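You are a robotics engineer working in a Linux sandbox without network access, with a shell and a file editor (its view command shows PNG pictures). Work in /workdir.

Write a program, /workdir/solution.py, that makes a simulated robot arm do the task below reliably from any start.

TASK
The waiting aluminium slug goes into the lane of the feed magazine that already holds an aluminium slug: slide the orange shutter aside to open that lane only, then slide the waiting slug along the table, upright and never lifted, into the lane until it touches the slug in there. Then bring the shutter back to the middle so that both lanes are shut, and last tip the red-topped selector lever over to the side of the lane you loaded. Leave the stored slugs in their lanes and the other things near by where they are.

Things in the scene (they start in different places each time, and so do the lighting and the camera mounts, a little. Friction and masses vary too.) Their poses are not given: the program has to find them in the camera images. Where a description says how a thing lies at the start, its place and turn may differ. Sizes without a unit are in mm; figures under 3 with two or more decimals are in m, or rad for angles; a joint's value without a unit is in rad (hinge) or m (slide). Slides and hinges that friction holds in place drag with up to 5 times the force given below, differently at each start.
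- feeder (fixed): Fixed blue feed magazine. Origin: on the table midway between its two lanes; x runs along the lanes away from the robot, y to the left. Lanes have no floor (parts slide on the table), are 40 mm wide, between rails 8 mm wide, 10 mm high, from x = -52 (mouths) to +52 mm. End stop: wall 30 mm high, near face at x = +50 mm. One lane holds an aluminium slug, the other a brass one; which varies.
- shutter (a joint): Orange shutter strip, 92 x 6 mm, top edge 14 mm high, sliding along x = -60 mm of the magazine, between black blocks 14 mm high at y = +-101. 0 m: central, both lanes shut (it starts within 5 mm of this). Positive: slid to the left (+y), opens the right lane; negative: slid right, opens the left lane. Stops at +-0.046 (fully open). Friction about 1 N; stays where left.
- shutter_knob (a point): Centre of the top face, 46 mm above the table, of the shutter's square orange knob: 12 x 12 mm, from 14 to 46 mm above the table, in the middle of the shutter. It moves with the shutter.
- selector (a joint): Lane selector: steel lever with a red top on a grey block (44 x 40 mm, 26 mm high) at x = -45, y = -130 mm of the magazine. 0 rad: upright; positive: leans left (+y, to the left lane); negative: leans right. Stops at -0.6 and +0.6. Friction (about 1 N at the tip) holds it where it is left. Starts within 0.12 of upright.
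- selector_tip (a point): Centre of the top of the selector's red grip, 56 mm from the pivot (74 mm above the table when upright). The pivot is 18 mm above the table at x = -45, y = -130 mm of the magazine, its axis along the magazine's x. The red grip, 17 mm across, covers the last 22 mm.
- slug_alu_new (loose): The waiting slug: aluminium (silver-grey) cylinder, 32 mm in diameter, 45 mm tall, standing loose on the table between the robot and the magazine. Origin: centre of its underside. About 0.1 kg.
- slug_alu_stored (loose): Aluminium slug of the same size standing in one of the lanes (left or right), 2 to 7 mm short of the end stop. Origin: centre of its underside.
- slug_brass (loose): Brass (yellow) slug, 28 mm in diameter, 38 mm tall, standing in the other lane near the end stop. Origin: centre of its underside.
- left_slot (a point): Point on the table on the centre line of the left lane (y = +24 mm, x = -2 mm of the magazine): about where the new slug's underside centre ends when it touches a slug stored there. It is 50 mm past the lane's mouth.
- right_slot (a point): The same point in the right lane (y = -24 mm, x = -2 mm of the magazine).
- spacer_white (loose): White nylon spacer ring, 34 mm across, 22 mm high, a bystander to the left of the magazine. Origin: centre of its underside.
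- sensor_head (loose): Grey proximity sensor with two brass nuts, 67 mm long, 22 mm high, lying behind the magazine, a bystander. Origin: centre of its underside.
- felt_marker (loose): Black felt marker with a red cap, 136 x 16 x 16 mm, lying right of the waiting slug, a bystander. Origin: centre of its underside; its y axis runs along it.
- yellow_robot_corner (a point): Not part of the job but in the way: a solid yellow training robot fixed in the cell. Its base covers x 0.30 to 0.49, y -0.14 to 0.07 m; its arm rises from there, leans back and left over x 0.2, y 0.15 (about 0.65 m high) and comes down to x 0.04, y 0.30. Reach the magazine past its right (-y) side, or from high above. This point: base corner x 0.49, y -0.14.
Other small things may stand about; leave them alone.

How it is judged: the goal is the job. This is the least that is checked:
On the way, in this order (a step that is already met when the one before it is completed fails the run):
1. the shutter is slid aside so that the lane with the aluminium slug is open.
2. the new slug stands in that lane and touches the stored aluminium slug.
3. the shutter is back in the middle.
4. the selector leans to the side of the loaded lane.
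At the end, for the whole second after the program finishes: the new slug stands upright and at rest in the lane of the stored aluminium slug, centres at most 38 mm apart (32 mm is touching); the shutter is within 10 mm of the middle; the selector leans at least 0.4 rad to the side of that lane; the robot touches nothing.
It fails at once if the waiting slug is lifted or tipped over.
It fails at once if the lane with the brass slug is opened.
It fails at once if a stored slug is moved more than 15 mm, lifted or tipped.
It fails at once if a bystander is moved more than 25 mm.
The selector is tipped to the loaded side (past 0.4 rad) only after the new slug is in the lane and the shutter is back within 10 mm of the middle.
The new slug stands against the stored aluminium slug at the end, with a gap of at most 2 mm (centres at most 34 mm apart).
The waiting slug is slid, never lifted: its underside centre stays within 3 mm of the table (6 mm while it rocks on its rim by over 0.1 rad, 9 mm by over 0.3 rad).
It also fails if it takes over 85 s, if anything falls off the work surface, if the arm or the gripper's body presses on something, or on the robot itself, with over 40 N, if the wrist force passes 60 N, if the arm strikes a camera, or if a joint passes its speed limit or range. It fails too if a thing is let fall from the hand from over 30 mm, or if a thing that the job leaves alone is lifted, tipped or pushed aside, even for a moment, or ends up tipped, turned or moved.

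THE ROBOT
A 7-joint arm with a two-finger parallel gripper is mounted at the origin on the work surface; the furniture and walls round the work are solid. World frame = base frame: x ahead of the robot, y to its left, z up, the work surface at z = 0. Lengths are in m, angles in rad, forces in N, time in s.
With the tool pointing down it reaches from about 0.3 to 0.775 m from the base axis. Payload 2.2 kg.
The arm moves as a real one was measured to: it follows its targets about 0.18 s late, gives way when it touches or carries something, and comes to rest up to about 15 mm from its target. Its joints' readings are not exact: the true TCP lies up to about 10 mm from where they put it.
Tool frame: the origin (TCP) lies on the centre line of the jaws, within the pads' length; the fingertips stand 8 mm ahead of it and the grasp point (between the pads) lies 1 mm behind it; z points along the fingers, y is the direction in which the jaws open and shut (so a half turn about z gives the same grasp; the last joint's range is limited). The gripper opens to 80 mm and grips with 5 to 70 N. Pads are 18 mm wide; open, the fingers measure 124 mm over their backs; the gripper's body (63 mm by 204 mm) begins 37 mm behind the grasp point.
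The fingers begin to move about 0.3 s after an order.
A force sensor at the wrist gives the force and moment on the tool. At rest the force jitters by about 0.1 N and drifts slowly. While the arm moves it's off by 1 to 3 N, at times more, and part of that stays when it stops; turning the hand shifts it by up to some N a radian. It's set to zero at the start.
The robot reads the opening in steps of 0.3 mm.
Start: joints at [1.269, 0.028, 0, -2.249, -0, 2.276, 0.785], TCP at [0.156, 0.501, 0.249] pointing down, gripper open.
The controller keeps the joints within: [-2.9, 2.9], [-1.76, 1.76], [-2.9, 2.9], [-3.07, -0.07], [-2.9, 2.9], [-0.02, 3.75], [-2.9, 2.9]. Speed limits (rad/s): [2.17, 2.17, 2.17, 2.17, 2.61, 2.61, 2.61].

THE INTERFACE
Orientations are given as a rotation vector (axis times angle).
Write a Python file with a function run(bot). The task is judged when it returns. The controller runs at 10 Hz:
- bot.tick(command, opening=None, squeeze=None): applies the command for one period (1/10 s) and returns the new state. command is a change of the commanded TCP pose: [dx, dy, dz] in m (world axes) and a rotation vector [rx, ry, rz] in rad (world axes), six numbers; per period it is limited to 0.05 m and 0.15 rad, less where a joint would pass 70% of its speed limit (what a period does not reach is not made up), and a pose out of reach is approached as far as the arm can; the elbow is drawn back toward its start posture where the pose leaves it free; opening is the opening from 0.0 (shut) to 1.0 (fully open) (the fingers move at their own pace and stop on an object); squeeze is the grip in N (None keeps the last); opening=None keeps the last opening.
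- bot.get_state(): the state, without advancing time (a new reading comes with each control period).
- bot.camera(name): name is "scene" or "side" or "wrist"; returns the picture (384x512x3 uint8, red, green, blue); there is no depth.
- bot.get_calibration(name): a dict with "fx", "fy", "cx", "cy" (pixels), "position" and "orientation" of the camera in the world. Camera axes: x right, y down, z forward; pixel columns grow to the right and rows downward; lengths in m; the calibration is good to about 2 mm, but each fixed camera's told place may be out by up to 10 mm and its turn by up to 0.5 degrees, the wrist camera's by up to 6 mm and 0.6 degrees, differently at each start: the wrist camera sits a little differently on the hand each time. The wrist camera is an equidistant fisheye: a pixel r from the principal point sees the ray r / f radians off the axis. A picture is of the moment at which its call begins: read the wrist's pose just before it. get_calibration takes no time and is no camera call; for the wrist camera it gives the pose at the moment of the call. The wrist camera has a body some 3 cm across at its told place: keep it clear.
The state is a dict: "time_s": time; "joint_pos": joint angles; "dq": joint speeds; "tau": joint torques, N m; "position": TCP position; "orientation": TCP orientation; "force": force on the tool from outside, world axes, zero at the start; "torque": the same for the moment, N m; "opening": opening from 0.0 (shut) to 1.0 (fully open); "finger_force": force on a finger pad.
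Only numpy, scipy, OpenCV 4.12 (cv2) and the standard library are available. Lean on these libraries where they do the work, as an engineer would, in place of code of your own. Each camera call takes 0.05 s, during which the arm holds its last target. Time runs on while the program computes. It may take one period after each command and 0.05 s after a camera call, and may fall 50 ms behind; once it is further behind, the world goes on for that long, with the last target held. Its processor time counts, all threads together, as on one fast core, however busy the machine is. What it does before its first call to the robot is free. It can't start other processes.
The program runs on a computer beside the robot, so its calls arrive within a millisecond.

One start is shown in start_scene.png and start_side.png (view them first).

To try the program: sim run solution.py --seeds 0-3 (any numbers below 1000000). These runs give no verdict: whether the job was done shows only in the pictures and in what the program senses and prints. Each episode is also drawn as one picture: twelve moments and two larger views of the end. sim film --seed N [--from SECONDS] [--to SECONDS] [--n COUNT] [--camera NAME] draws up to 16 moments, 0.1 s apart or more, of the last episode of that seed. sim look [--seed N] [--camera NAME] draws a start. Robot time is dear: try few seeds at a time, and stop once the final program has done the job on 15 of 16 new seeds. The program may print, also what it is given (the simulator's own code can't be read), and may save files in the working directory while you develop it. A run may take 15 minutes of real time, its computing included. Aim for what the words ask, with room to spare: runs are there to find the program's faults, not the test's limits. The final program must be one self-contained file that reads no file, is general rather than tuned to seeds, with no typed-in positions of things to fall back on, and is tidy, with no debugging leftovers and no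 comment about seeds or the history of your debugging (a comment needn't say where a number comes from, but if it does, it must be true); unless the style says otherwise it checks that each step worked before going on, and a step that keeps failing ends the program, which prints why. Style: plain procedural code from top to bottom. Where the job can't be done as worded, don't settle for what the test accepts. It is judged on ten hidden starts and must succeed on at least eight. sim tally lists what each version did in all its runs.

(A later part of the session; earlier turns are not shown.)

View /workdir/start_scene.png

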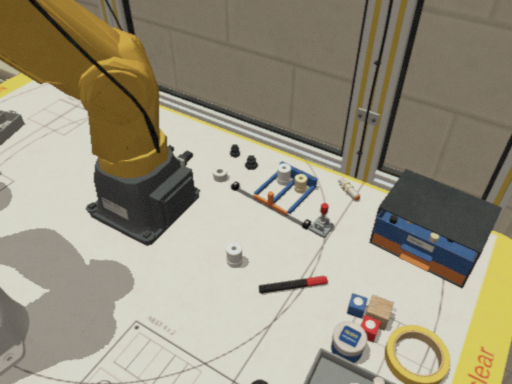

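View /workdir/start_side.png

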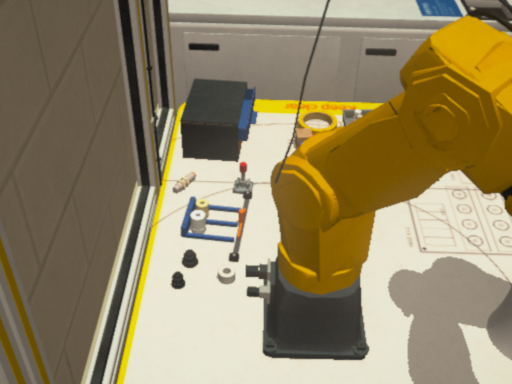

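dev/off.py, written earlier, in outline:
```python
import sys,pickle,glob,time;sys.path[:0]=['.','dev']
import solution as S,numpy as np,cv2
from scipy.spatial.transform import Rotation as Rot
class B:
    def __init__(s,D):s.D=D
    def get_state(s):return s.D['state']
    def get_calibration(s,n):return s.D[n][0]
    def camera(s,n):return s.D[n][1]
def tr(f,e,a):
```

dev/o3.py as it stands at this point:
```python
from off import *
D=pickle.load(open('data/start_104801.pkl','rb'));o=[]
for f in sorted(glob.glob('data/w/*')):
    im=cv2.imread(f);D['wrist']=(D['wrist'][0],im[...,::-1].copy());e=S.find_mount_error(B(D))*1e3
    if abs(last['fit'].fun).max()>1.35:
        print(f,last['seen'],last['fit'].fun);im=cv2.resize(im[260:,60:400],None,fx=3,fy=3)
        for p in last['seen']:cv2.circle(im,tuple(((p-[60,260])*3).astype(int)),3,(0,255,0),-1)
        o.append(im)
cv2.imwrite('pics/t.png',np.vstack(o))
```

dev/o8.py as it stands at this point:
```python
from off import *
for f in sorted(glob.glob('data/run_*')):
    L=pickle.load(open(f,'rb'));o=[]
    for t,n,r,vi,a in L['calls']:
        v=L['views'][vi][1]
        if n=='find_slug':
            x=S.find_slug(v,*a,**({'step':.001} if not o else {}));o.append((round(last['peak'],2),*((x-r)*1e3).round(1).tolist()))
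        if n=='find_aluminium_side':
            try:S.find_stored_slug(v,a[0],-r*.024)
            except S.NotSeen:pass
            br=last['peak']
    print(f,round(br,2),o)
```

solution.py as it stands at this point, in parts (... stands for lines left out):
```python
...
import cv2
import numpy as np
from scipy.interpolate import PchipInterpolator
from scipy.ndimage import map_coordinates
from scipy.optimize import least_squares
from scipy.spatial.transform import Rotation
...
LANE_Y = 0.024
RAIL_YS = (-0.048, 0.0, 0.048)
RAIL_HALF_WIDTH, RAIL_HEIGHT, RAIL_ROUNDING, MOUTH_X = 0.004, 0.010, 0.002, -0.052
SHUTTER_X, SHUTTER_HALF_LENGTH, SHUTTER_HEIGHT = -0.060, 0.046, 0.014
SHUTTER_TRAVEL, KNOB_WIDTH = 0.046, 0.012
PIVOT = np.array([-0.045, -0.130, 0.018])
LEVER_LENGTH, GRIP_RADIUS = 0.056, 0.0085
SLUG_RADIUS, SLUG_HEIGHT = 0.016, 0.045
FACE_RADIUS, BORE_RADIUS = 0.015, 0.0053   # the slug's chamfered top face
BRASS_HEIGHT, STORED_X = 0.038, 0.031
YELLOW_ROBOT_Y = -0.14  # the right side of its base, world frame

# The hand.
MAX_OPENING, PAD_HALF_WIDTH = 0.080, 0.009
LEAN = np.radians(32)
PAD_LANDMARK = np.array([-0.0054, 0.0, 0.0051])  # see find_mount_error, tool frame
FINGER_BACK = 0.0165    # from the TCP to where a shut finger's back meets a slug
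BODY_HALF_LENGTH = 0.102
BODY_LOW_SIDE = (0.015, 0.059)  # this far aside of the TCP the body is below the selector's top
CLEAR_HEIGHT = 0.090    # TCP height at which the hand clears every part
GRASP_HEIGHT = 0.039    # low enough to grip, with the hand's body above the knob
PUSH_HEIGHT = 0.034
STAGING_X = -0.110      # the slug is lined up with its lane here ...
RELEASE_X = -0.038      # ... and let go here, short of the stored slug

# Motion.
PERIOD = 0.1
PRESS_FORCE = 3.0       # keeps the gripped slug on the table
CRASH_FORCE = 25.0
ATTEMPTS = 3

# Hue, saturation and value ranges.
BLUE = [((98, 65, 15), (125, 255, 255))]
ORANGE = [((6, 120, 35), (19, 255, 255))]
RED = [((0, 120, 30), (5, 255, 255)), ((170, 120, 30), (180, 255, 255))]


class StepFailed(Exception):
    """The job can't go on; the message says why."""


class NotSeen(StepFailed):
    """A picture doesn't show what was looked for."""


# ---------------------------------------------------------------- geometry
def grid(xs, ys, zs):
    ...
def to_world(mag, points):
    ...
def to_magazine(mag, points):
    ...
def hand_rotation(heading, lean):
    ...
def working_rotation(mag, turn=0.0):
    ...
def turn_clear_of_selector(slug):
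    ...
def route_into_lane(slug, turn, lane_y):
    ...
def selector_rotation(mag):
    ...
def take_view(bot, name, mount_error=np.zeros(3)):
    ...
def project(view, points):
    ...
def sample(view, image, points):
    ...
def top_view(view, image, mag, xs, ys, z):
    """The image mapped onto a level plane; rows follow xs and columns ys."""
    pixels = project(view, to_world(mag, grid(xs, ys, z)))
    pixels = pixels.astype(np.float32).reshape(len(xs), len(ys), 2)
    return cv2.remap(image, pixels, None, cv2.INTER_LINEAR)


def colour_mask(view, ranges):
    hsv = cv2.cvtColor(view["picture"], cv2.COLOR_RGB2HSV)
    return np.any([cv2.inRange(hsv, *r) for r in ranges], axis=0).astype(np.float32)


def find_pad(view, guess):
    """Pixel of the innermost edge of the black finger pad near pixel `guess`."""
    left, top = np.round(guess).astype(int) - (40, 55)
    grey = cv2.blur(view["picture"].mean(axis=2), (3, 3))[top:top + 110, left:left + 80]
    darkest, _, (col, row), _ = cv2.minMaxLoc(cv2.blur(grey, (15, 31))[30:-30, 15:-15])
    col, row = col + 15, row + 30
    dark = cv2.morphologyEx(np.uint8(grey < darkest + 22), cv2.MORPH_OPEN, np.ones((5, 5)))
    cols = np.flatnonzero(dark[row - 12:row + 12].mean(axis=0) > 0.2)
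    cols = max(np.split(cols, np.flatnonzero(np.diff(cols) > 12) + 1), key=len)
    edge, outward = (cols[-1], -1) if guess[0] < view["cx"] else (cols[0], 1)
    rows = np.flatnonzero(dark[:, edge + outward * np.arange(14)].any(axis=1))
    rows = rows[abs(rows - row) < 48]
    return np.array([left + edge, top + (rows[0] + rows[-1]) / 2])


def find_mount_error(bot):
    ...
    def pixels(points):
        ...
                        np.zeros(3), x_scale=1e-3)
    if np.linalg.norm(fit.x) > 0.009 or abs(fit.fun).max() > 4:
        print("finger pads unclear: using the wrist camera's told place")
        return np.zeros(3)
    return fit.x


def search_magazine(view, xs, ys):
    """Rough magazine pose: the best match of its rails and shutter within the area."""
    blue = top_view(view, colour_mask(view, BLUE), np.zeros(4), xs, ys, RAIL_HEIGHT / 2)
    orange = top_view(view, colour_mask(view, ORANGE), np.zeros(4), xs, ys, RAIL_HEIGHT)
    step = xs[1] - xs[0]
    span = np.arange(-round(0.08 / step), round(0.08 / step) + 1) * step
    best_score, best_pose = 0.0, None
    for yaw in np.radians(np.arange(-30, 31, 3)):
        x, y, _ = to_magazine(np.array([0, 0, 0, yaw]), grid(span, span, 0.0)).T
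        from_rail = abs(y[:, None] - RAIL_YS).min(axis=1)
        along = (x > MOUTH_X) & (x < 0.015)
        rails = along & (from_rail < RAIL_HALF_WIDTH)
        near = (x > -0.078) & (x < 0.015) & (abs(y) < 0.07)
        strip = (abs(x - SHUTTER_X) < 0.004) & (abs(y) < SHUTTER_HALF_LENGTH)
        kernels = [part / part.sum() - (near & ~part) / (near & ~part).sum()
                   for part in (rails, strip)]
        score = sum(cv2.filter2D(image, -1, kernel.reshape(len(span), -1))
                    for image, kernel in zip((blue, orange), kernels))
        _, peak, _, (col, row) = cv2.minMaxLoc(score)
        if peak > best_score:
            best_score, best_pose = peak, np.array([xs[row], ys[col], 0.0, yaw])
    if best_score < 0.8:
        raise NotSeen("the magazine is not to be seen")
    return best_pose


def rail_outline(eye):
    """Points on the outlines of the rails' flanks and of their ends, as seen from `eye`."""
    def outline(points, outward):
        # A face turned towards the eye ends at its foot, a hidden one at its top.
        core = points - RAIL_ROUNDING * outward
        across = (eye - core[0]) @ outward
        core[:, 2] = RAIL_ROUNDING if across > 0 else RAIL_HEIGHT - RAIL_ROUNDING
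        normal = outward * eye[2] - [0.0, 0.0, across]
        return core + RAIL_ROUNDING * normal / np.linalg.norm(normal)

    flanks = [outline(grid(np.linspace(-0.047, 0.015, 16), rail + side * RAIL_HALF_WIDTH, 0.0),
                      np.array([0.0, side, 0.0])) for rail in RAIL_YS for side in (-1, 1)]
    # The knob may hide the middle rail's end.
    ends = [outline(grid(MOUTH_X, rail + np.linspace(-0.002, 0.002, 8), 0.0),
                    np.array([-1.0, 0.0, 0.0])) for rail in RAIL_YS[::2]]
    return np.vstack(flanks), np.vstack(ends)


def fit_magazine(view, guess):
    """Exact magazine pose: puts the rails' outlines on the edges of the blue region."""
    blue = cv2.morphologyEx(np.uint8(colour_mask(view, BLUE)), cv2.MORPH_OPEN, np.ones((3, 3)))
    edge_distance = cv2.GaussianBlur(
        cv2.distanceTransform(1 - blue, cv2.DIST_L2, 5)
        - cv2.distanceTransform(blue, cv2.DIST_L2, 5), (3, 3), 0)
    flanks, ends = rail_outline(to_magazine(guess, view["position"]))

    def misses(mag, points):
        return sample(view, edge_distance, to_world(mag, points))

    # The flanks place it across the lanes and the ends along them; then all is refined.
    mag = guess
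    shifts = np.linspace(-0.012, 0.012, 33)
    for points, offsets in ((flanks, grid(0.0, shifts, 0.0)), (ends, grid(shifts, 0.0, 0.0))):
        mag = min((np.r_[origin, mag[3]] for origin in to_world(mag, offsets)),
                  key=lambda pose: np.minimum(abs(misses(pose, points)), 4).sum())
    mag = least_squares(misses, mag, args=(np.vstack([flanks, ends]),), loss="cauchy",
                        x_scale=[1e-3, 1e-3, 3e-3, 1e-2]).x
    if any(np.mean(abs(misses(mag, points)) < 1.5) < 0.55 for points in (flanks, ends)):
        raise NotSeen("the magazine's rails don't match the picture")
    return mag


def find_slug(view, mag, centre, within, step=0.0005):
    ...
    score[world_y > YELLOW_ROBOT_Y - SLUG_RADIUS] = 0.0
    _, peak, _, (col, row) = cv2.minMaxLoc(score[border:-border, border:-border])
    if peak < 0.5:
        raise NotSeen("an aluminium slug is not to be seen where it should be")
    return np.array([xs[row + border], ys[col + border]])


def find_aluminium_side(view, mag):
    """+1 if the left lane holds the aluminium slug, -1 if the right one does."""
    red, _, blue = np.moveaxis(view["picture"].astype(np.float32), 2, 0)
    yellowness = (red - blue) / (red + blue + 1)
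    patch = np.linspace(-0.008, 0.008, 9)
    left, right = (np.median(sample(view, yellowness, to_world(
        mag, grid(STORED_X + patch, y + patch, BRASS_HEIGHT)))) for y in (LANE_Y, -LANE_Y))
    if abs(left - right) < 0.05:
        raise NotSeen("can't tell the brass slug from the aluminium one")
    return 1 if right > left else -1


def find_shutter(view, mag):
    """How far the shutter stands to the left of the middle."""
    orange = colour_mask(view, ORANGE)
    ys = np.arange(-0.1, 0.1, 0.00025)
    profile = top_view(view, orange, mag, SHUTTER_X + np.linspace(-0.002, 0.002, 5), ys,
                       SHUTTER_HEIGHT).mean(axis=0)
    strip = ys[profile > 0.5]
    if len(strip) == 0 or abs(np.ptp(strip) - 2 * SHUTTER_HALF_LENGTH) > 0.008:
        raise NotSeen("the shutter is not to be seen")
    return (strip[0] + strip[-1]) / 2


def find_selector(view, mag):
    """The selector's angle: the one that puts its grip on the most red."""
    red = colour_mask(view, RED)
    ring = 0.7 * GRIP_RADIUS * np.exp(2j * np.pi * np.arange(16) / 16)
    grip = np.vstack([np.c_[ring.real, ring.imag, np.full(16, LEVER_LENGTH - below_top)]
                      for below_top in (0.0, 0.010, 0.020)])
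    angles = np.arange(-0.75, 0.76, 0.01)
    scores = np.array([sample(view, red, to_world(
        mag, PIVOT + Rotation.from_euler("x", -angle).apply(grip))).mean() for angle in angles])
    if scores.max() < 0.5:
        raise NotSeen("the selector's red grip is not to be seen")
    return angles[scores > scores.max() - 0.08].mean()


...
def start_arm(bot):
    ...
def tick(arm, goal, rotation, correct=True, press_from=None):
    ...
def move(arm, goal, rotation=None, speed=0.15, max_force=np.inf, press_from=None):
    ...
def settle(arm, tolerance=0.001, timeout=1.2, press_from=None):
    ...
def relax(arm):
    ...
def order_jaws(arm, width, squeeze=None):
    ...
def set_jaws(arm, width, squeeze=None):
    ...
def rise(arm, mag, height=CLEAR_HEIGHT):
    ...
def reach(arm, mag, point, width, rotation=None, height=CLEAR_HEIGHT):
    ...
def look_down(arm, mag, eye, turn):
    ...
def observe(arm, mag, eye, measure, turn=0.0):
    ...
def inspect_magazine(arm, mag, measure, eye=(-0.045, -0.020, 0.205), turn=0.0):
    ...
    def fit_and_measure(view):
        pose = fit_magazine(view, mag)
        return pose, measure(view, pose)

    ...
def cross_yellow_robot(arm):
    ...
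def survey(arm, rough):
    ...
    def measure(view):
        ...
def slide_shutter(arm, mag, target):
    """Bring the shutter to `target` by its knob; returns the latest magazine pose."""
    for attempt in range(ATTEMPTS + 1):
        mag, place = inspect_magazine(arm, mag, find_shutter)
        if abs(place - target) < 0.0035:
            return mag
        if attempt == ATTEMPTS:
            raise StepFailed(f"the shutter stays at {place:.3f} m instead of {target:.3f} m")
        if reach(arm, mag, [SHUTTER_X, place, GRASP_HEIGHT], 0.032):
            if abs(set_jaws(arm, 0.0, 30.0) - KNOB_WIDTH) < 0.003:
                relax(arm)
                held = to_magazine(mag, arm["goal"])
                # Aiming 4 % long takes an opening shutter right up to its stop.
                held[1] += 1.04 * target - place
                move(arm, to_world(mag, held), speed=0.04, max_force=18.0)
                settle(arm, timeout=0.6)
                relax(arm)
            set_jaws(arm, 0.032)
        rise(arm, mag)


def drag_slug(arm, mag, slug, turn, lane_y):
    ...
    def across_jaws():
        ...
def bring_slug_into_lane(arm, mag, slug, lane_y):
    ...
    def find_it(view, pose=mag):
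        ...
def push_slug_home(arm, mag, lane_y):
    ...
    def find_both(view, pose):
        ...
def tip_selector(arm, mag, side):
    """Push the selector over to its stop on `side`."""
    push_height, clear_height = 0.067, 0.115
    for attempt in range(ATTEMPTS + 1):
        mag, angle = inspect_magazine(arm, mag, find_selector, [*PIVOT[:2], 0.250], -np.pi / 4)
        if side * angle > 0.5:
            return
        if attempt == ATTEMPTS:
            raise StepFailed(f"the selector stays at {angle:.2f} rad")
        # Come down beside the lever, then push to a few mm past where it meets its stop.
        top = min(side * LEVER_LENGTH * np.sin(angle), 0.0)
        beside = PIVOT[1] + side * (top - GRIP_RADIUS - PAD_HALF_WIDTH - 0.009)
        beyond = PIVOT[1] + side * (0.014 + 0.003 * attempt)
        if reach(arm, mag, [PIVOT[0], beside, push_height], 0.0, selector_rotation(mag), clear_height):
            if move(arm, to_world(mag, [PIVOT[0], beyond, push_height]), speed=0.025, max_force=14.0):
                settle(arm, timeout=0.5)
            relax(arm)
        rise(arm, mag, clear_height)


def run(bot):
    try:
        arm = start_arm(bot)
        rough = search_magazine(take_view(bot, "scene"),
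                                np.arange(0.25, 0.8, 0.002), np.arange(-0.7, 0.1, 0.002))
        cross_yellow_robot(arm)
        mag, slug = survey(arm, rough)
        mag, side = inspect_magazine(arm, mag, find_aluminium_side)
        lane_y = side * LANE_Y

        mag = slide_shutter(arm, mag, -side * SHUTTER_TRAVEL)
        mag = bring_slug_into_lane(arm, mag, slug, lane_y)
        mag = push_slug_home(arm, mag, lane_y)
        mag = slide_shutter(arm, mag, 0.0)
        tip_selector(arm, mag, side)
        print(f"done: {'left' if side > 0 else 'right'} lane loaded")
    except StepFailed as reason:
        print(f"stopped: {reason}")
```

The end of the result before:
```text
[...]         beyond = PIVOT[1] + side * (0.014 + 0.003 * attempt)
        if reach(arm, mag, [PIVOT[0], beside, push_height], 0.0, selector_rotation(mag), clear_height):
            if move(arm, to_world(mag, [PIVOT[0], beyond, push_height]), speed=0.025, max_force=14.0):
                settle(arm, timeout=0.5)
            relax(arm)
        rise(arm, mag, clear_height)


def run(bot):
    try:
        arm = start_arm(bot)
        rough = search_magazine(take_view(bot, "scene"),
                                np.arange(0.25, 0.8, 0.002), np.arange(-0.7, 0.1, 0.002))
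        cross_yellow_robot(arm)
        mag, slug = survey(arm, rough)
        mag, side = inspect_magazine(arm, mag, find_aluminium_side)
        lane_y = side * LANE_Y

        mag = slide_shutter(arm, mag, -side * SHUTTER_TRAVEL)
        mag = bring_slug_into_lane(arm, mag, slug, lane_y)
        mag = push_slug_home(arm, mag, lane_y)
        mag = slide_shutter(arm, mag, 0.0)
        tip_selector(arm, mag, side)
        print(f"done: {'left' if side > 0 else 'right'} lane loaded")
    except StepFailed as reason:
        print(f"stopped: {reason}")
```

```bash
cd /workdir; mkdir -p data/s; for i in $(seq 200 299); do f=$(sim look --seed $i --camera scene | sed 's/picture: //'); mv $f data/s/$i.png; done
cat > dev/o10.py <<'E'
from off import *
D=pickle.load(open('data/start_104801.pkl','rb'));ref=cv2.cvtColor(D['scene'][1],cv2.COLOR_RGB2GRAY);sift=cv2.SIFT_create(contrastThreshold=.02);k0,d0=sift.detectAndCompute(ref,None)
R=[]
for f in sorted(glob.glob('data/s/*')):
    im=cv2.imread(f)[...,::-1].copy();k,d=sift.detectAndCompute(cv2.cvtColor(im,cv2.COLOR_RGB2GRAY),None)
    mm=[a for a,b in cv2.BFMatcher().knnMatch(d,d0,2) if a.distance<.75*b.distance and k0[a.trainIdx].pt[1]>100]
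    H,_=cv2.findHomography(np.float32([k[a.queryIdx].pt for a in mm]),np.float32([k0[a.trainIdx].pt for a in mm]),cv2.RANSAC,2)
    D['scene']=(D['scene'][0],cv2.warpPerspective(im,H,(512,384),flags=cv2.INTER_CUBIC,borderMode=1));v=S.take_view(B(D),'scene')
    m=S.search_magazine(v,np.arange(0.25, 0.8, 0.002), np.arange(-0.7, 0.1, 0.002));sc=last['best_score']
    try:s=S.find_slug(v,m,(-.195,0),(.105,.17),.001)
    except S.NotSeen:s=np.array([np.nan]*2)
    R.append([int(f[7:10]),*(m[:2]+[.004,-.007]),m[3],sc,*s,*S.to_world(m,[*s,0])[:2]+[.004,-.007],*S.to_world(m,S.PIVOT)[:2]+[.004,-.007]])
R=np.array(R);np.set_printoptions(suppress=True,linewidth=200,precision=3);print('seed mx my yaw score sx sy swx swy selx sely');print(np.nanmin(R,0));print(np.nanmax(R,0),np.isnan(R[:,5]).sum())
for nm,k in (('score',R[:,4]),('mag left',-R[:,2]),('slug near shutter',-R[:,5]),('slug near sel',np.hypot(R[:,5]+.045,R[:,6]+.13)),('slug near yellow',-R[:,8]),('sel toolbox',R[:,10]-.3*R[:,9])):print(nm);print(R[np.argsort(k)[:4]])
E
python3 dev/o10.py
```

```text
Traceback (most recent call last):
  File "/workdir/dev/o10.py", line 9, in <module>
    m=S.search_magazine(v,np.arange(0.25, 0.8, 0.002), np.arange(-0.7, 0.1, 0.002));sc=last['best_score']
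  File "/workdir/solution.py", line 222, in search_magazine
    raise NotSeen("the magazine is not to be seen")
solution.NotSeen: the magazine is not to be seen
```

```bash
cd /workdir; cat > dev/o11.py <<'E'
from off import *
D=pickle.load(open('data/start_104801.pkl','rb'));R=[]
for f in sorted(glob.glob('data/s/*')):
    im=cv2.imread(f)[...,::-1].copy();D['scene']=(D['scene'][0],im);v=S.take_view(B(D),'scene')
    try:S.search_magazine(v,np.arange(0.25, 0.8, 0.002), np.arange(-0.7, 0.1, 0.002))
    except S.NotSeen:pass
    R.append((round(last['best_score'],2),f,last['best_pose'].round(2),v))
R.sort(key=lambda r:r[0]);print([r[:3] for r in R[:6]],[r[0] for r in R[6:20]],[r[:3] for r in R if r[2][1]<-.4])
o=[]
for r in R[:4]:
    v=r[3];o.append(np.vstack([cv2.imread(r[1]),np.dstack([S.colour_mask(v,S.BLUE),S.colour_mask(v,S.ORANGE)*.6,S.colour_mask(v,S.ORANGE)])*255]))
cv2.imwrite('pics/t.png',np.hstack(o).astype('u1'))
E
python3 dev/o11.py
```

View /workdir/pics/t.png

```text
[(0.76, 'data/s/289.png', array([ 0.56, -0.28,  0.  , -0.1 ])), (0.96, 'data/s/265.png', array([ 0.54, -0.28,  0.  ,  0.05])), (1.15, 'data/s/230.png', array([ 0.55, -0.59,  0.  , -0.26])), (1.16, 'data/s/243.png', array([ 0.58, -0.68,  0.  , -0.05])), (1.16, 'data/s/273.png', array([ 0.55, -0.63,  0.  , -0.1 ])), (1.16, 'data/s/290.png', array([ 0.56, -0.7 ,  0.  ,  0.  ]))] [1.17, 1.17, 1.18, 1.18, 1.18, 1.19, 1.19, 1.19, 1.19, 1.2, 1.21, 1.27, 1.28, 1.3] [(1.15, 'data/s/230.png', array([ 0.55, -0.59,  0.  , -0.26])), (1.16, 'data/s/243.png', array([ 0.58, -0.68,  0.  , -0.05])), (1.16, 'data/s/273.png', array([ 0.55, -0.63,  0.  , -0.1 ])), (1.16, 'data/s/290.png', array([ 0.56, -0.7 ,  0.  ,  0.  ])), (1.17, 'data/s/206.png', array([ 0.58, -0.69,  0.  , -0.05])), (1.17, 'data/s/252.png', array([ 0.56, -0.64,  0.  ,  0.05])), (1.18, 'data/s/219.png', array([ 0.58, -0.69,  0.  , -0.05])), (1.18, 'data/s/279.png', array([ 0.56, -0.64,  0.  ,  0.05])), (1.18, 'data/s/292.png', array([ 0.61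, -0.63,  0.  ,  0.1 ])), (1.19, 'data/s/253.png', array([ 0.59, -0.7 ,  0.  , -0.05])), (1.19, 'data/s/293.png', array([ 0.56, -0.69,  0.  , -0.05])), (1.19, 'data/s/298.png', array([ 0.59, -0.63,  0.  ,  0.05])), (1.2, 'data/s/263.png', array([ 0.6 , -0.64,  0.  ,  0.05])), (1.21, 'data/s/251.png', array([ 0.56, -0.7 ,  0.  , -0.05]))]
```

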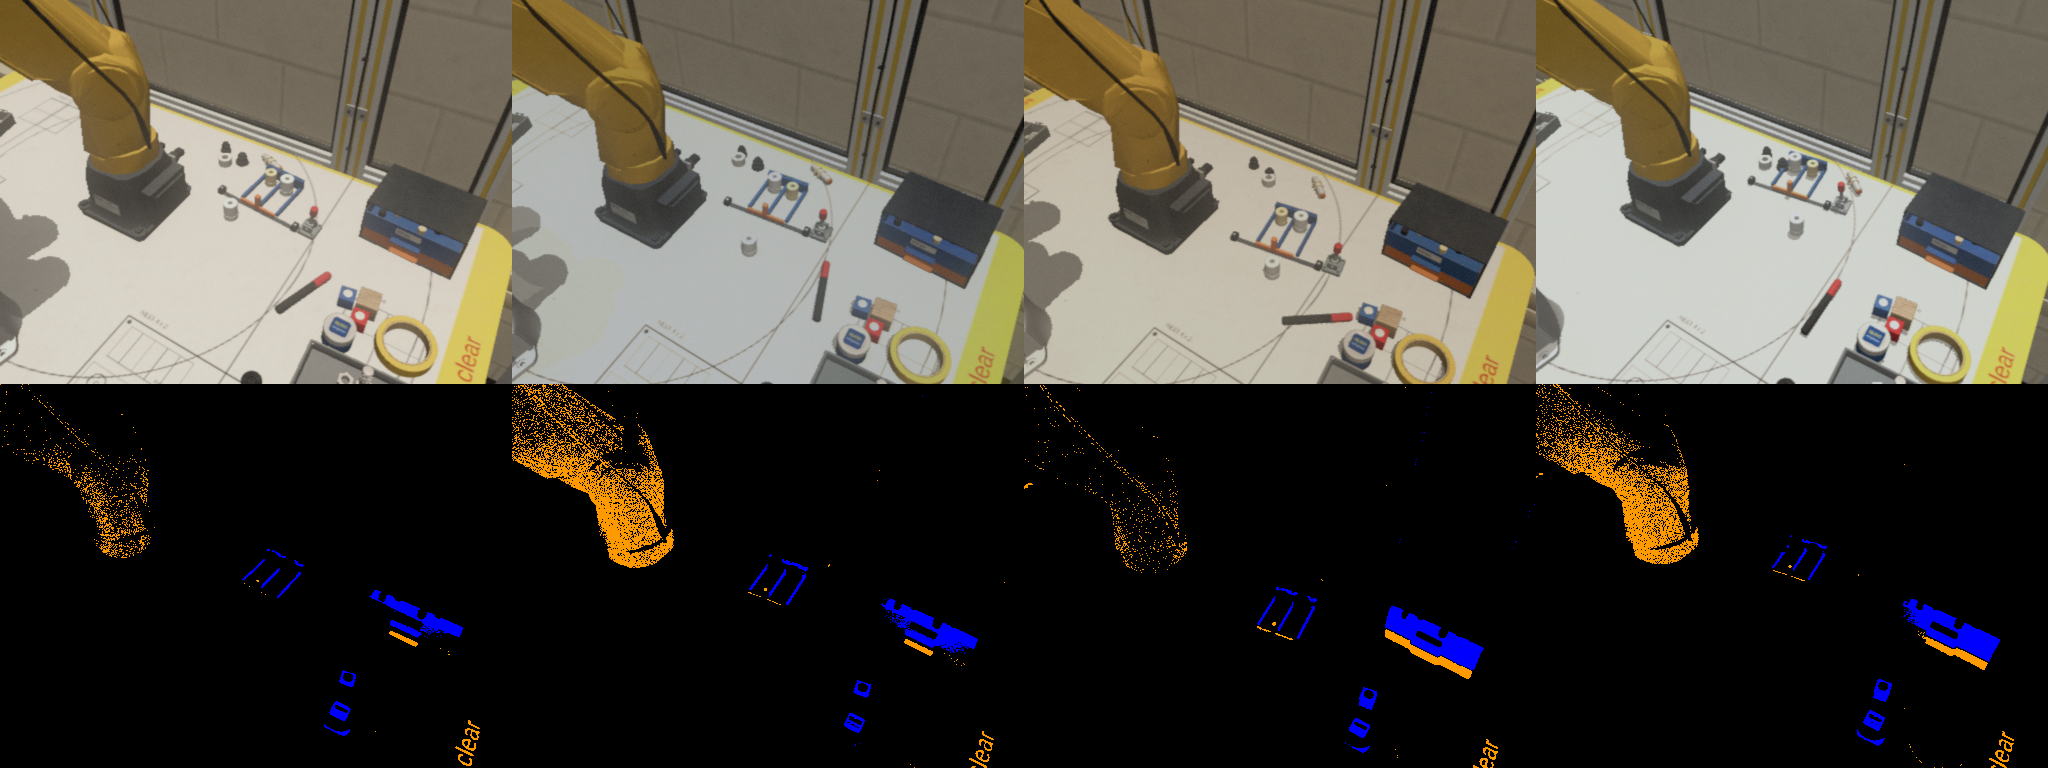

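```bash
cd /workdir; python3 - <<'E'
s=open('solution.py').read()
def rep(a,b,n=1):
    global s
    assert s.count(a)==n,(a,s.count(a))
    s=s.replace(a,b)
rep('''        score = sum(cv2.filter2D(image, -1, kernel.reshape(len(span), -1))
                    for image, kernel in zip((blue, orange), kernels))
''','''        rail_match, strip_match = (cv2.filter2D(image, -1, kernel.reshape(len(span), -1))
                                   for image, kernel in zip((blue, orange), kernels))
        # Both must match: other things are blue or orange too.
        score = np.maximum(rail_match, 0) * np.maximum(strip_match, 0)
''')
rep("best_score < 0.8","best_score < 0.2")
rep("(98, 65, 15)","(98, 50, 15)")
rep("((6, 120, 35), (19,","((5, 75, 35), (18,")
rep("# see find_mount_error, tool frame","# midway between the pads' visible edges")
open('solution.py','w').write(s)
E
cat > dev/o11.py <<'E'
from off import *
D=pickle.load(open('data/start_104801.pkl','rb'));R=[];F=[]
for f in sorted(glob.glob('data/s/*')):
    im=cv2.imread(f)[...,::-1].copy();D['scene']=(D['scene'][0],im);v=S.take_view(B(D),'scene')
    try:S.search_magazine(v,np.arange(0.25, 0.8, 0.002), np.arange(-0.7, 0.1, 0.002))
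    except S.NotSeen:pass
    R.append((round(last['best_score'],2),f,last['best_pose'].round(2)))
    try:S.search_magazine(v,np.arange(0.25, 0.8, 0.002), np.arange(-0.7, -.45, 0.002))
    except S.NotSeen:pass
    F.append(round(last['best_score'],2))
R.sort(key=lambda r:r[0]);print(R[:4],[r[0] for r in R[4:20]],[r for r in R if r[2][1]<-.4],sorted(F)[-10:])
E
python3 dev/o11.py
```

```text
[(0.29, 'data/s/253.png', array([ 0.59, -0.69,  0.  ,  0.  ])), (0.52, 'data/s/230.png', array([ 0.45, -0.32,  0.  ,  0.1 ])), (0.56, 'data/s/298.png', array([ 0.57, -0.25,  0.  ,  0.16])), (0.57, 'data/s/219.png', array([ 0.57, -0.33,  0.  ,  0.1 ]))] [0.58, 0.59, 0.59, 0.6, 0.6, 0.61, 0.62, 0.62, 0.64, 0.65, 0.65, 0.65, 0.66, 0.66, 0.66, 0.66] [(0.29, 'data/s/253.png', array([ 0.59, -0.69,  0.  ,  0.  ]))] [0.3, 0.3, 0.3, 0.3, 0.3, 0.3, 0.3, 0.31, 0.31, 0.31]
```

```bash
cd /workdir; sed -i "s/^    m=S.search_magazine(v,np.arange(0.25, 0.8, 0.002), np.arange(-0.7, 0.1, 0.002));/    m=S.search_magazine(v,np.arange(0.25, 0.8, 0.002), np.arange(-0.5, 0.1, 0.002));/" dev/o10.py; python3 dev/o10.py; python3 -c "
import cv2,numpy as np
cv2.imwrite('pics/t.png',np.hstack([cv2.resize(cv2.imread('data/s/%d.png'%i),None,fx=1.5,fy=1.5) for i in (253,230)]))"
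```

View /workdir/pics/t.png

```text
Traceback (most recent call last):
  File "/workdir/dev/o10.py", line 9, in <module>
    m=S.search_magazine(v,np.arange(0.25, 0.8, 0.002), np.arange(-0.5, 0.1, 0.002));sc=last['best_score']
  File "/workdir/solution.py", line 224, in search_magazine
    raise NotSeen("the magazine is not to be seen")
solution.NotSeen: the magazine is not to be seen
```

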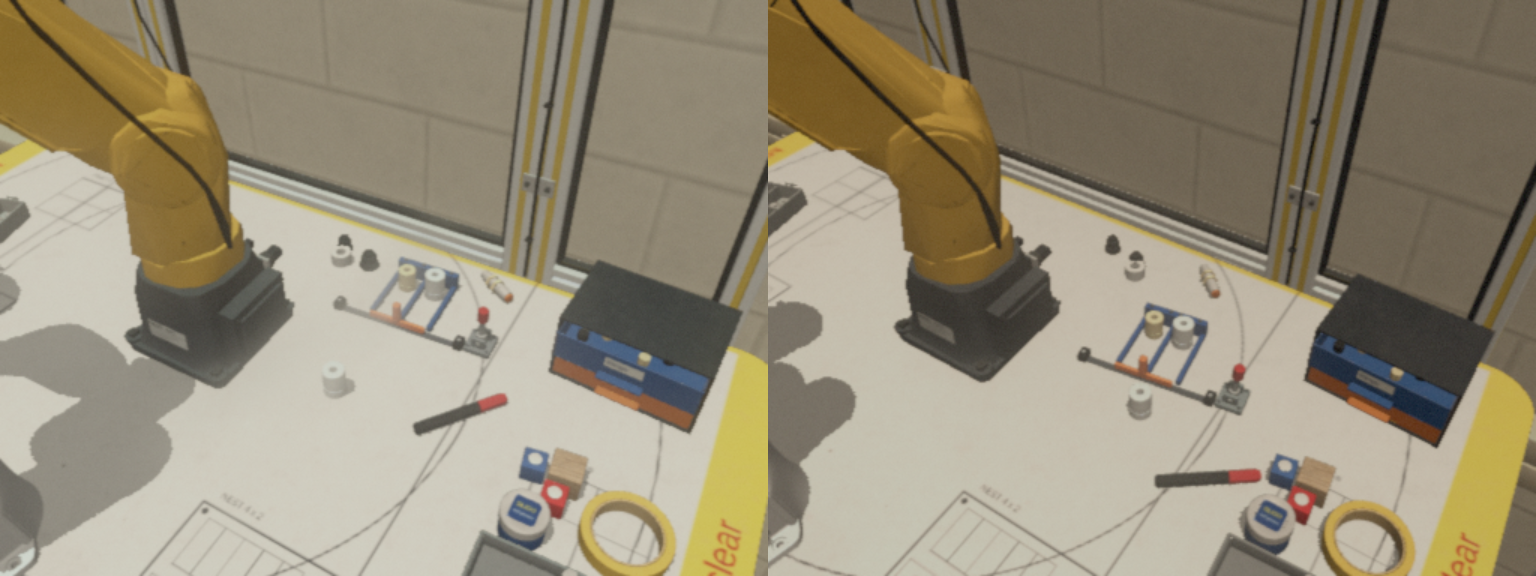

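```bash
cd /workdir; python3 - <<'E'
s=open('solution.py').read()
def rep(a,b,n=1):
    global s
    assert s.count(a)==n,(a,s.count(a))
    s=s.replace(a,b)
a=s.index("# Hue, saturation");b=s.index("\n\nclass StepFailed")
s=s[:a]+'''# Each colour as its strong and its weak channel.
BLUE, ORANGE, RED = (2, 0), (0, 2), (0, 1)
'''+s[b:]
a=s.index("def colour_mask");b=s.index("def find_pad")
s=s[:a]+'''def colourfulness(view, colour):
    """How strongly each pixel shows the colour; 0 for grey."""
    strong, weak = (view["picture"][..., channel].astype(np.float32) for channel in colour)
    return (strong - weak) / (strong + weak + 40)


def colour_mask(view, colour):
    """Pixels of the colour, judged against their neighbours because haze dulls it in patches."""
    level = cv2.GaussianBlur(colourfulness(view, colour), (3, 3), 0.6)
    strongest_near = cv2.dilate(level, np.ones((11, 11)))
    return np.float32(level > np.maximum(0.35 * strongest_near, 0.1))


'''+s[b:]
a=s.index("def search_magazine");b=s.index("def rail_outline")
s=s[:a]+'''def search_magazine(view, xs, ys):
    """Rough magazine pose: the best match of blue rails behind an orange strip in the area."""
    blue = top_view(view, colourfulness(view, BLUE), np.zeros(4), xs, ys, RAIL_HEIGHT / 2)
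    step = xs[1] - xs[0]
    border = round(0.074 / step)
    span = np.arange(-border, border + 1) * step
    best_score, best_pose = 0.0, None
    for yaw in np.radians(np.arange(-30, 31, 3)):
        x, y, _ = to_magazine(np.array([0, 0, 0, yaw]), grid(span, span, 0.0)).T
        rails = (abs(x) < -MOUTH_X) & (abs(y[:, None] - RAIL_YS).min(axis=1) < RAIL_HALF_WIDTH)
        strip = (abs(x - SHUTTER_X) < 0.004) & (abs(y) < SHUTTER_HALF_LENGTH)
        template = cv2.blur((np.float32(rails) - strip).reshape(len(span), -1), (3, 3))
        _, peak, _, (col, row) = cv2.minMaxLoc(
            cv2.matchTemplate(blue, template, cv2.TM_CCOEFF_NORMED))
        if peak > best_score:
            best_score, best_pose = peak, np.array([xs[row + border], ys[col + border], 0.0, yaw])
    if best_score < 0.35:
        raise NotSeen("the magazine is not to be seen")
    return best_pose


'''+s[b:]
rep('''    red, _, blue = np.moveaxis(view["picture"].astype(np.float32), 2, 0)
    yellowness = (red - blue) / (red + blue + 1)
''','''    yellowness = colourfulness(view, ORANGE)
''')
rep("abs(left - right) < 0.05","abs(left - right) < 0.04")
open('solution.py','w').write(s)
E
sed -i 's/np.arange(-0.7, -.45, 0.002)/np.arange(-0.7, -.35, 0.002)/' dev/o11.py; python3 dev/o11.py
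cat > dev/reg.py <<'E'
from off import *
np.set_printoptions(suppress=True,linewidth=200,precision=2);rng=np.random.default_rng(0)
for al in (0,.4,.6):
    E={};bad=[]
    for f in sorted(glob.glob('data/run_*')):
        L=pickle.load(open(f,'rb'));V={}
        for t,n,r,vi,a in L['calls']:
            if n not in('fit_magazine','find_shutter','find_selector','find_aluminium_side'):continue
            if vi not in V:
                v=dict(L['views'][vi][1]);yy,xx=np.mgrid[:384,:512];k=al*np.exp(-((xx-rng.uniform(200,400))**2+(yy-rng.uniform(130,290))**2)/2/90**2)[...,None]
                v['picture']=np.clip(v['picture']*(1-k)+k*160+rng.normal(0,1.5*(al>0),(384,512,3)),0,255).astype('u1');V[vi]=v
            try:x=getattr(S,n)(V[vi],*a)
            except S.NotSeen:bad.append((f[9:],n,vi));continue
            E.setdefault(n,[]).append((x-r)*(1e3 if n in('fit_magazine','find_shutter') else 1))
            if n=='find_selector' and abs(x)>.3:E.setdefault('selabs',[]).append(abs(x))
            if n=='find_aluminium_side':E.setdefault('col',[]).append(abs(last['left']-last['right']))
            if n=='fit_magazine' and vi==2:
                g=np.arange(-.13,.13,.0015);m=S.search_magazine(V[vi],r[0]+.01+g,r[1]-.015+g);E.setdefault('search',[]).append(np.r_[(m-r)*1e3,last['best_score']])
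    print(al,bad)
    for n,e in E.items():print('  ',n,len(e),np.mean(e,0).round(2),np.min(e,0).round(2),np.max(e,0).round(2))
E
python3 dev/reg.py; python3 dev/o10.py
```

```text
[(0.65, 'data/s/229.png', array([ 0.6 , -0.24,  0.  ,  0.  ])), (0.65, 'data/s/279.png', array([ 0.55, -0.3 ,  0.  , -0.1 ])), (0.66, 'data/s/205.png', array([ 0.55, -0.34,  0.  , -0.05])), (0.66, 'data/s/219.png', array([ 0.57, -0.33,  0.  ,  0.16]))] [0.67, 0.67, 0.67, 0.67, 0.67, 0.67, 0.68, 0.68, 0.68, 0.68, 0.68, 0.68, 0.68, 0.69, 0.69, 0.69] [] [0.42, 0.42, 0.42, 0.42, 0.42, 0.43, 0.43, 0.43, 0.43, 0.48]
0 [('117371.pkl', 'fit_magazine', 6), ('117371.pkl', 'fit_magazine', 8), ('93832.pkl', 'fit_magazine', 5), ('93832.pkl', 'fit_magazine', 9)]
   fit_magazine 107 [ 0.17  0.   -0.31  0.14] [-0.18 -0.85 -2.91 -5.96] [0.84 0.61 1.14 6.58]
   search 12 [ 0.13  0.5  -0.69 -0.02  0.74] [  0.     0.5   -2.38 -16.86   0.69] [ 1.5   0.5   2.46 20.94  0.78]
   find_aluminium_side 12 0.0 0 0
   col 12 0.19 0.12 0.22
   find_shutter 48 0.01 -0.38 0.38
   find_selector 24 0.01 -0.1 0.09
   selabs 12 0.59 0.56 0.63
0.4 [('110711.pkl', 'fit_magazine', 4), ('110711.pkl', 'fit_magazine', 5), ('110711.pkl', 'fit_magazine', 7), ('110711.pkl', 'fit_magazine', 8), ('110711.pkl', 'fit_magazine', 9), ('110711.pkl', 'fit_magazine', 10), ('110711.pkl', 'fit_magazine', 11), ('110747.pkl', 'fit_magazine', 9), ('117371.pkl', 'fit_magazine', 6), ('117371.pkl', 'fit_magazine', 7), ('117371.pkl', 'fit_magazine', 8), ('119801.pkl', 'fit_magazine', 10), ('86133.pkl', 'fit_magazine', 7), ('86133.pkl', 'fit_magazine', 9), ('86133.pkl', 'fit_magazine', 10), ('93832.pkl', 'fit_magazine', 3), ('93832.pkl', 'fit_magazine', 5), ('93832.pkl', 'fit_magazine', 7), ('93832.pkl', 'fit_magazine', 8), ('93832.pkl', 'fit_magazine', 9), ('93832.pkl', 'fit_magazine', 10), ('93832.pkl', 'fit_magazine', 11), ('93832.pkl', 'fit_magazine', 13), ('95989.pkl', 'fit_magazine', 6)]
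   fit_magazine 87 [ 0.22  0.04 -0.36 -0.14] [-0.24 -0.82 -2.78 -7.89] [ 1.14  0.93  1.11 10.27]
   search 12 [ 0.25  0.5  -0.69 -0.02  0.7 ] [  0.     0.5   -2.38 -16.86   0.65] [ 1.5   0.5   2.46 20.94  0.75]
   find_aluminium_side 12 0.0 0 0
   col 12 0.15 0.09 0.2
   find_shutter 48 0.04 -0.25 0.38
   find_selector 24 0.01 -0.11 0.09
   selabs 12 0.59 0.56 0.63
0.6 [('104801.pkl', 'fit_magazine', 10), ('110711.pkl', 'fit_magazine', 3), ('110711.pkl', 'fit_magazine', 4), ('110711.pkl', 'fit_magazine', 5), ('110711.pkl', 'fit_magazine', 7), ('110711.pkl', 'fit_magazine', 8), ('110711.pkl', 'fit_magazine', 9), ('110711.pkl', 'fit_magazine', 10), ('110711.pkl', 'fit_magazine', 11), ('110711.pkl', 'fit_magazine', 13), ('110711.pkl', 'fit_magazine', 15), ('110747.pkl', 'fit_magazine', 6), ('110747.pkl', 'fit_magazine', 8), ('110747.pkl', 'fit_magazine', 9), ('117371.pkl', 'fit_magazine', 3), ('117371.pkl', 'fit_magazine', 4), ('117371.pkl', 'fit_magazine', 6), ('117371.pkl', 'fit_magazine', 7), ('117371.pkl', 'fit_magazine', 8), ('117371.pkl', 'fit_magazine', 9), ('118018.pkl', 'fit_magazine', 10), ('118018.pkl', 'fit_magazine', 11), ('118226.pkl', 'fit_magazine', 7), ('118226.pkl', 'fit_magazine', 8), ('118226.pkl', 'fit_magazine', 10), ('119801.pkl', 'fit_magazine', 4), ('119801.pkl', 'fit_magazine', 5), ('119801.pkl', 'fit_magazine', 7), ('119801.pkl', 'fit_magazine', 8), ('119801.pkl', 'fit_magazine', 9), ('119801.pkl', 'fit_magazine', 10), ('86133.pkl', 'fit_magazine', 3), ('86133.pkl', 'fit_magazine', 4), ('86133.pkl', 'fit_magazine', 6), ('86133.pkl', 'fit_magazine', 7), ('86133.pkl', 'fit_magazine', 8), ('86133.pkl', 'fit_magazine', 9), ('86899.pkl', 'fit_magazine', 3), ('93832.pkl', 'fit_magazine', 3), ('93832.pkl', 'fit_magazine', 4), ('93832.pkl', 'fit_magazine', 5), ('93832.pkl', 'fit_magazine', 7), ('93832.pkl', 'fit_magazine', 8), ('93832.pkl', 'fit_magazine', 9), ('93832.pkl', 'fit_magazine', 10), ('93832.pkl', 'fit_magazine', 11), ('93832.pkl', 'fit_magazine',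 12), ('93832.pkl', 'fit_magazine', 13), ('95989.pkl', 'fit_magazine', 6), ('95989.pkl', 'fit_magazine', 7), ('95989.pkl', 'fit_magazine', 8), ('95989.pkl', 'fit_magazine', 10), ('99893.pkl', 'fit_magazine', 3)]
   fit_magazine 58 [ 0.48  0.05 -0.88 -0.45] [ -0.16  -0.96  -7.32 -14.32] [ 3.7   1.94  1.56 17.94]
   search 12 [ 0.25  0.5  -0.69 -0.02  0.68] [  0.     0.5   -2.38 -16.86   0.65] [ 1.5   0.5   2.46 20.94  0.76]
   find_aluminium_side 12 0.0 0 0
   col 12 0.14 0.06 0.2
   find_shutter 48 0.04 -0.25 0.38
   find_selector 24 0.01 -0.1 0.09
   selabs 12 0.6 0.56 0.63
seed mx my yaw score sx sy swx swy selx sely
[200.      0.504  -0.359  -0.157   0.686  -0.258  -0.158   0.351  -0.369   0.478  -0.484]
[299.      0.646  -0.207   0.157   0.785  -0.096   0.097   0.49   -0.206   0.612  -0.332] 0
score
[[279.      0.596  -0.301  -0.052   0.686  -0.144   0.072   0.456  -0.222   0.544  -0.428]
 [205.      0.586  -0.321  -0.052   0.688  -0.139   0.044   0.449  -0.27    0.534  -0.448]
 [281.      0.572  -0.313   0.      0.691  -0.142   0.096   0.43   -0.217   0.527  -0.443]
 [296.      0.562  -0.275  -0.105   0.691  -0.202  -0.096   0.351  -0.349   0.504  -0.4  ]]
mag left
[[249.      0.604  -0.207  -0.105   0.717  -0.209  -0.158   0.38   -0.342   0.546  -0.332]
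 [286.      0.608  -0.217  -0.052   0.714  -0.135  -0.065   0.47   -0.275   0.556  -0.344]
 [258.      0.598  -0.219  -0.105   0.736  -0.096  -0.122   0.49   -0.33    0.54   -0.344]
 [243.      0.636  -0.221   0.157   0.747  -0.166  -0.063   0.482  -0.309   0.612  -0.356]]
slug near shutter
[[258.      0.598  -0.219  -0.105   0.736  -0.096  -0.122   0.49   -0.33    0.54   -0.344]
 [238.      0.562  -0.293   0.052   0.739  -0.107   0.064   0.452  -0.235   0.524  -0.425]
 [216.      0.59   -0.329   0.052   0.698  -0.11    0.057   0.477  -0.278   0.552  -0.461]
 [262.      0.586  -0.307   0.105   0.764  -0.114  -0.005   0.473  -0.324   0.555  -0.441]]
slug near sel
[[258.      0.598  -0.219  -0.105   0.736  -0.096  -0.122   0.49   -0.33    0.54   -0.344]
 [222.      0.532  -0.271   0.105   0.748  -0.128  -0.066   0.412  -0.35    0.501  -0.405]
 [251.      0.592  -0.313  -0.052   0.75   -0.127  -0.063   0.462  -0.369   0.54   -0.44 ]
 [286.      0.608  -0.217  -0.052   0.714  -0.135  -0.065   0.47   -0.275   0.556  -0.344]]
slug near yellow
[[229.      0.646  -0.225  -0.052   0.709  -0.218   0.008   0.429  -0.206   0.594  -0.352]
 [263.      0.598  -0.283   0.052   0.755  -0.135   0.082   0.459  -0.208   0.56   -0.415]
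 [281.      0.572  -0.313   0.      0.691  -0.142   0.096   0.43   -0.217   0.527  -0.443]
 [279.      0.596  -0.301  -0.052   0.686  -0.144   0.072   0.456  -0.222   0.544  -0.428]]
sel toolbox
[[290.      0.564  -0.359  -0.105   0.756  -0.183   0.097   0.392  -0.243   0.506  -0.484]
 [212.      0.536  -0.349   0.105   0.746  -0.127   0.034   0.406  -0.328   0.505  -0.483]
 [269.      0.53   -0.349   0.105   0.785  -0.143   0.05    0.383  -0.314   0.499  -0.483]
 [266.      0.61   -0.335  -0.052   0.706  -0.139   0.07    0.475  -0.258   0.558  -0.462]]
```

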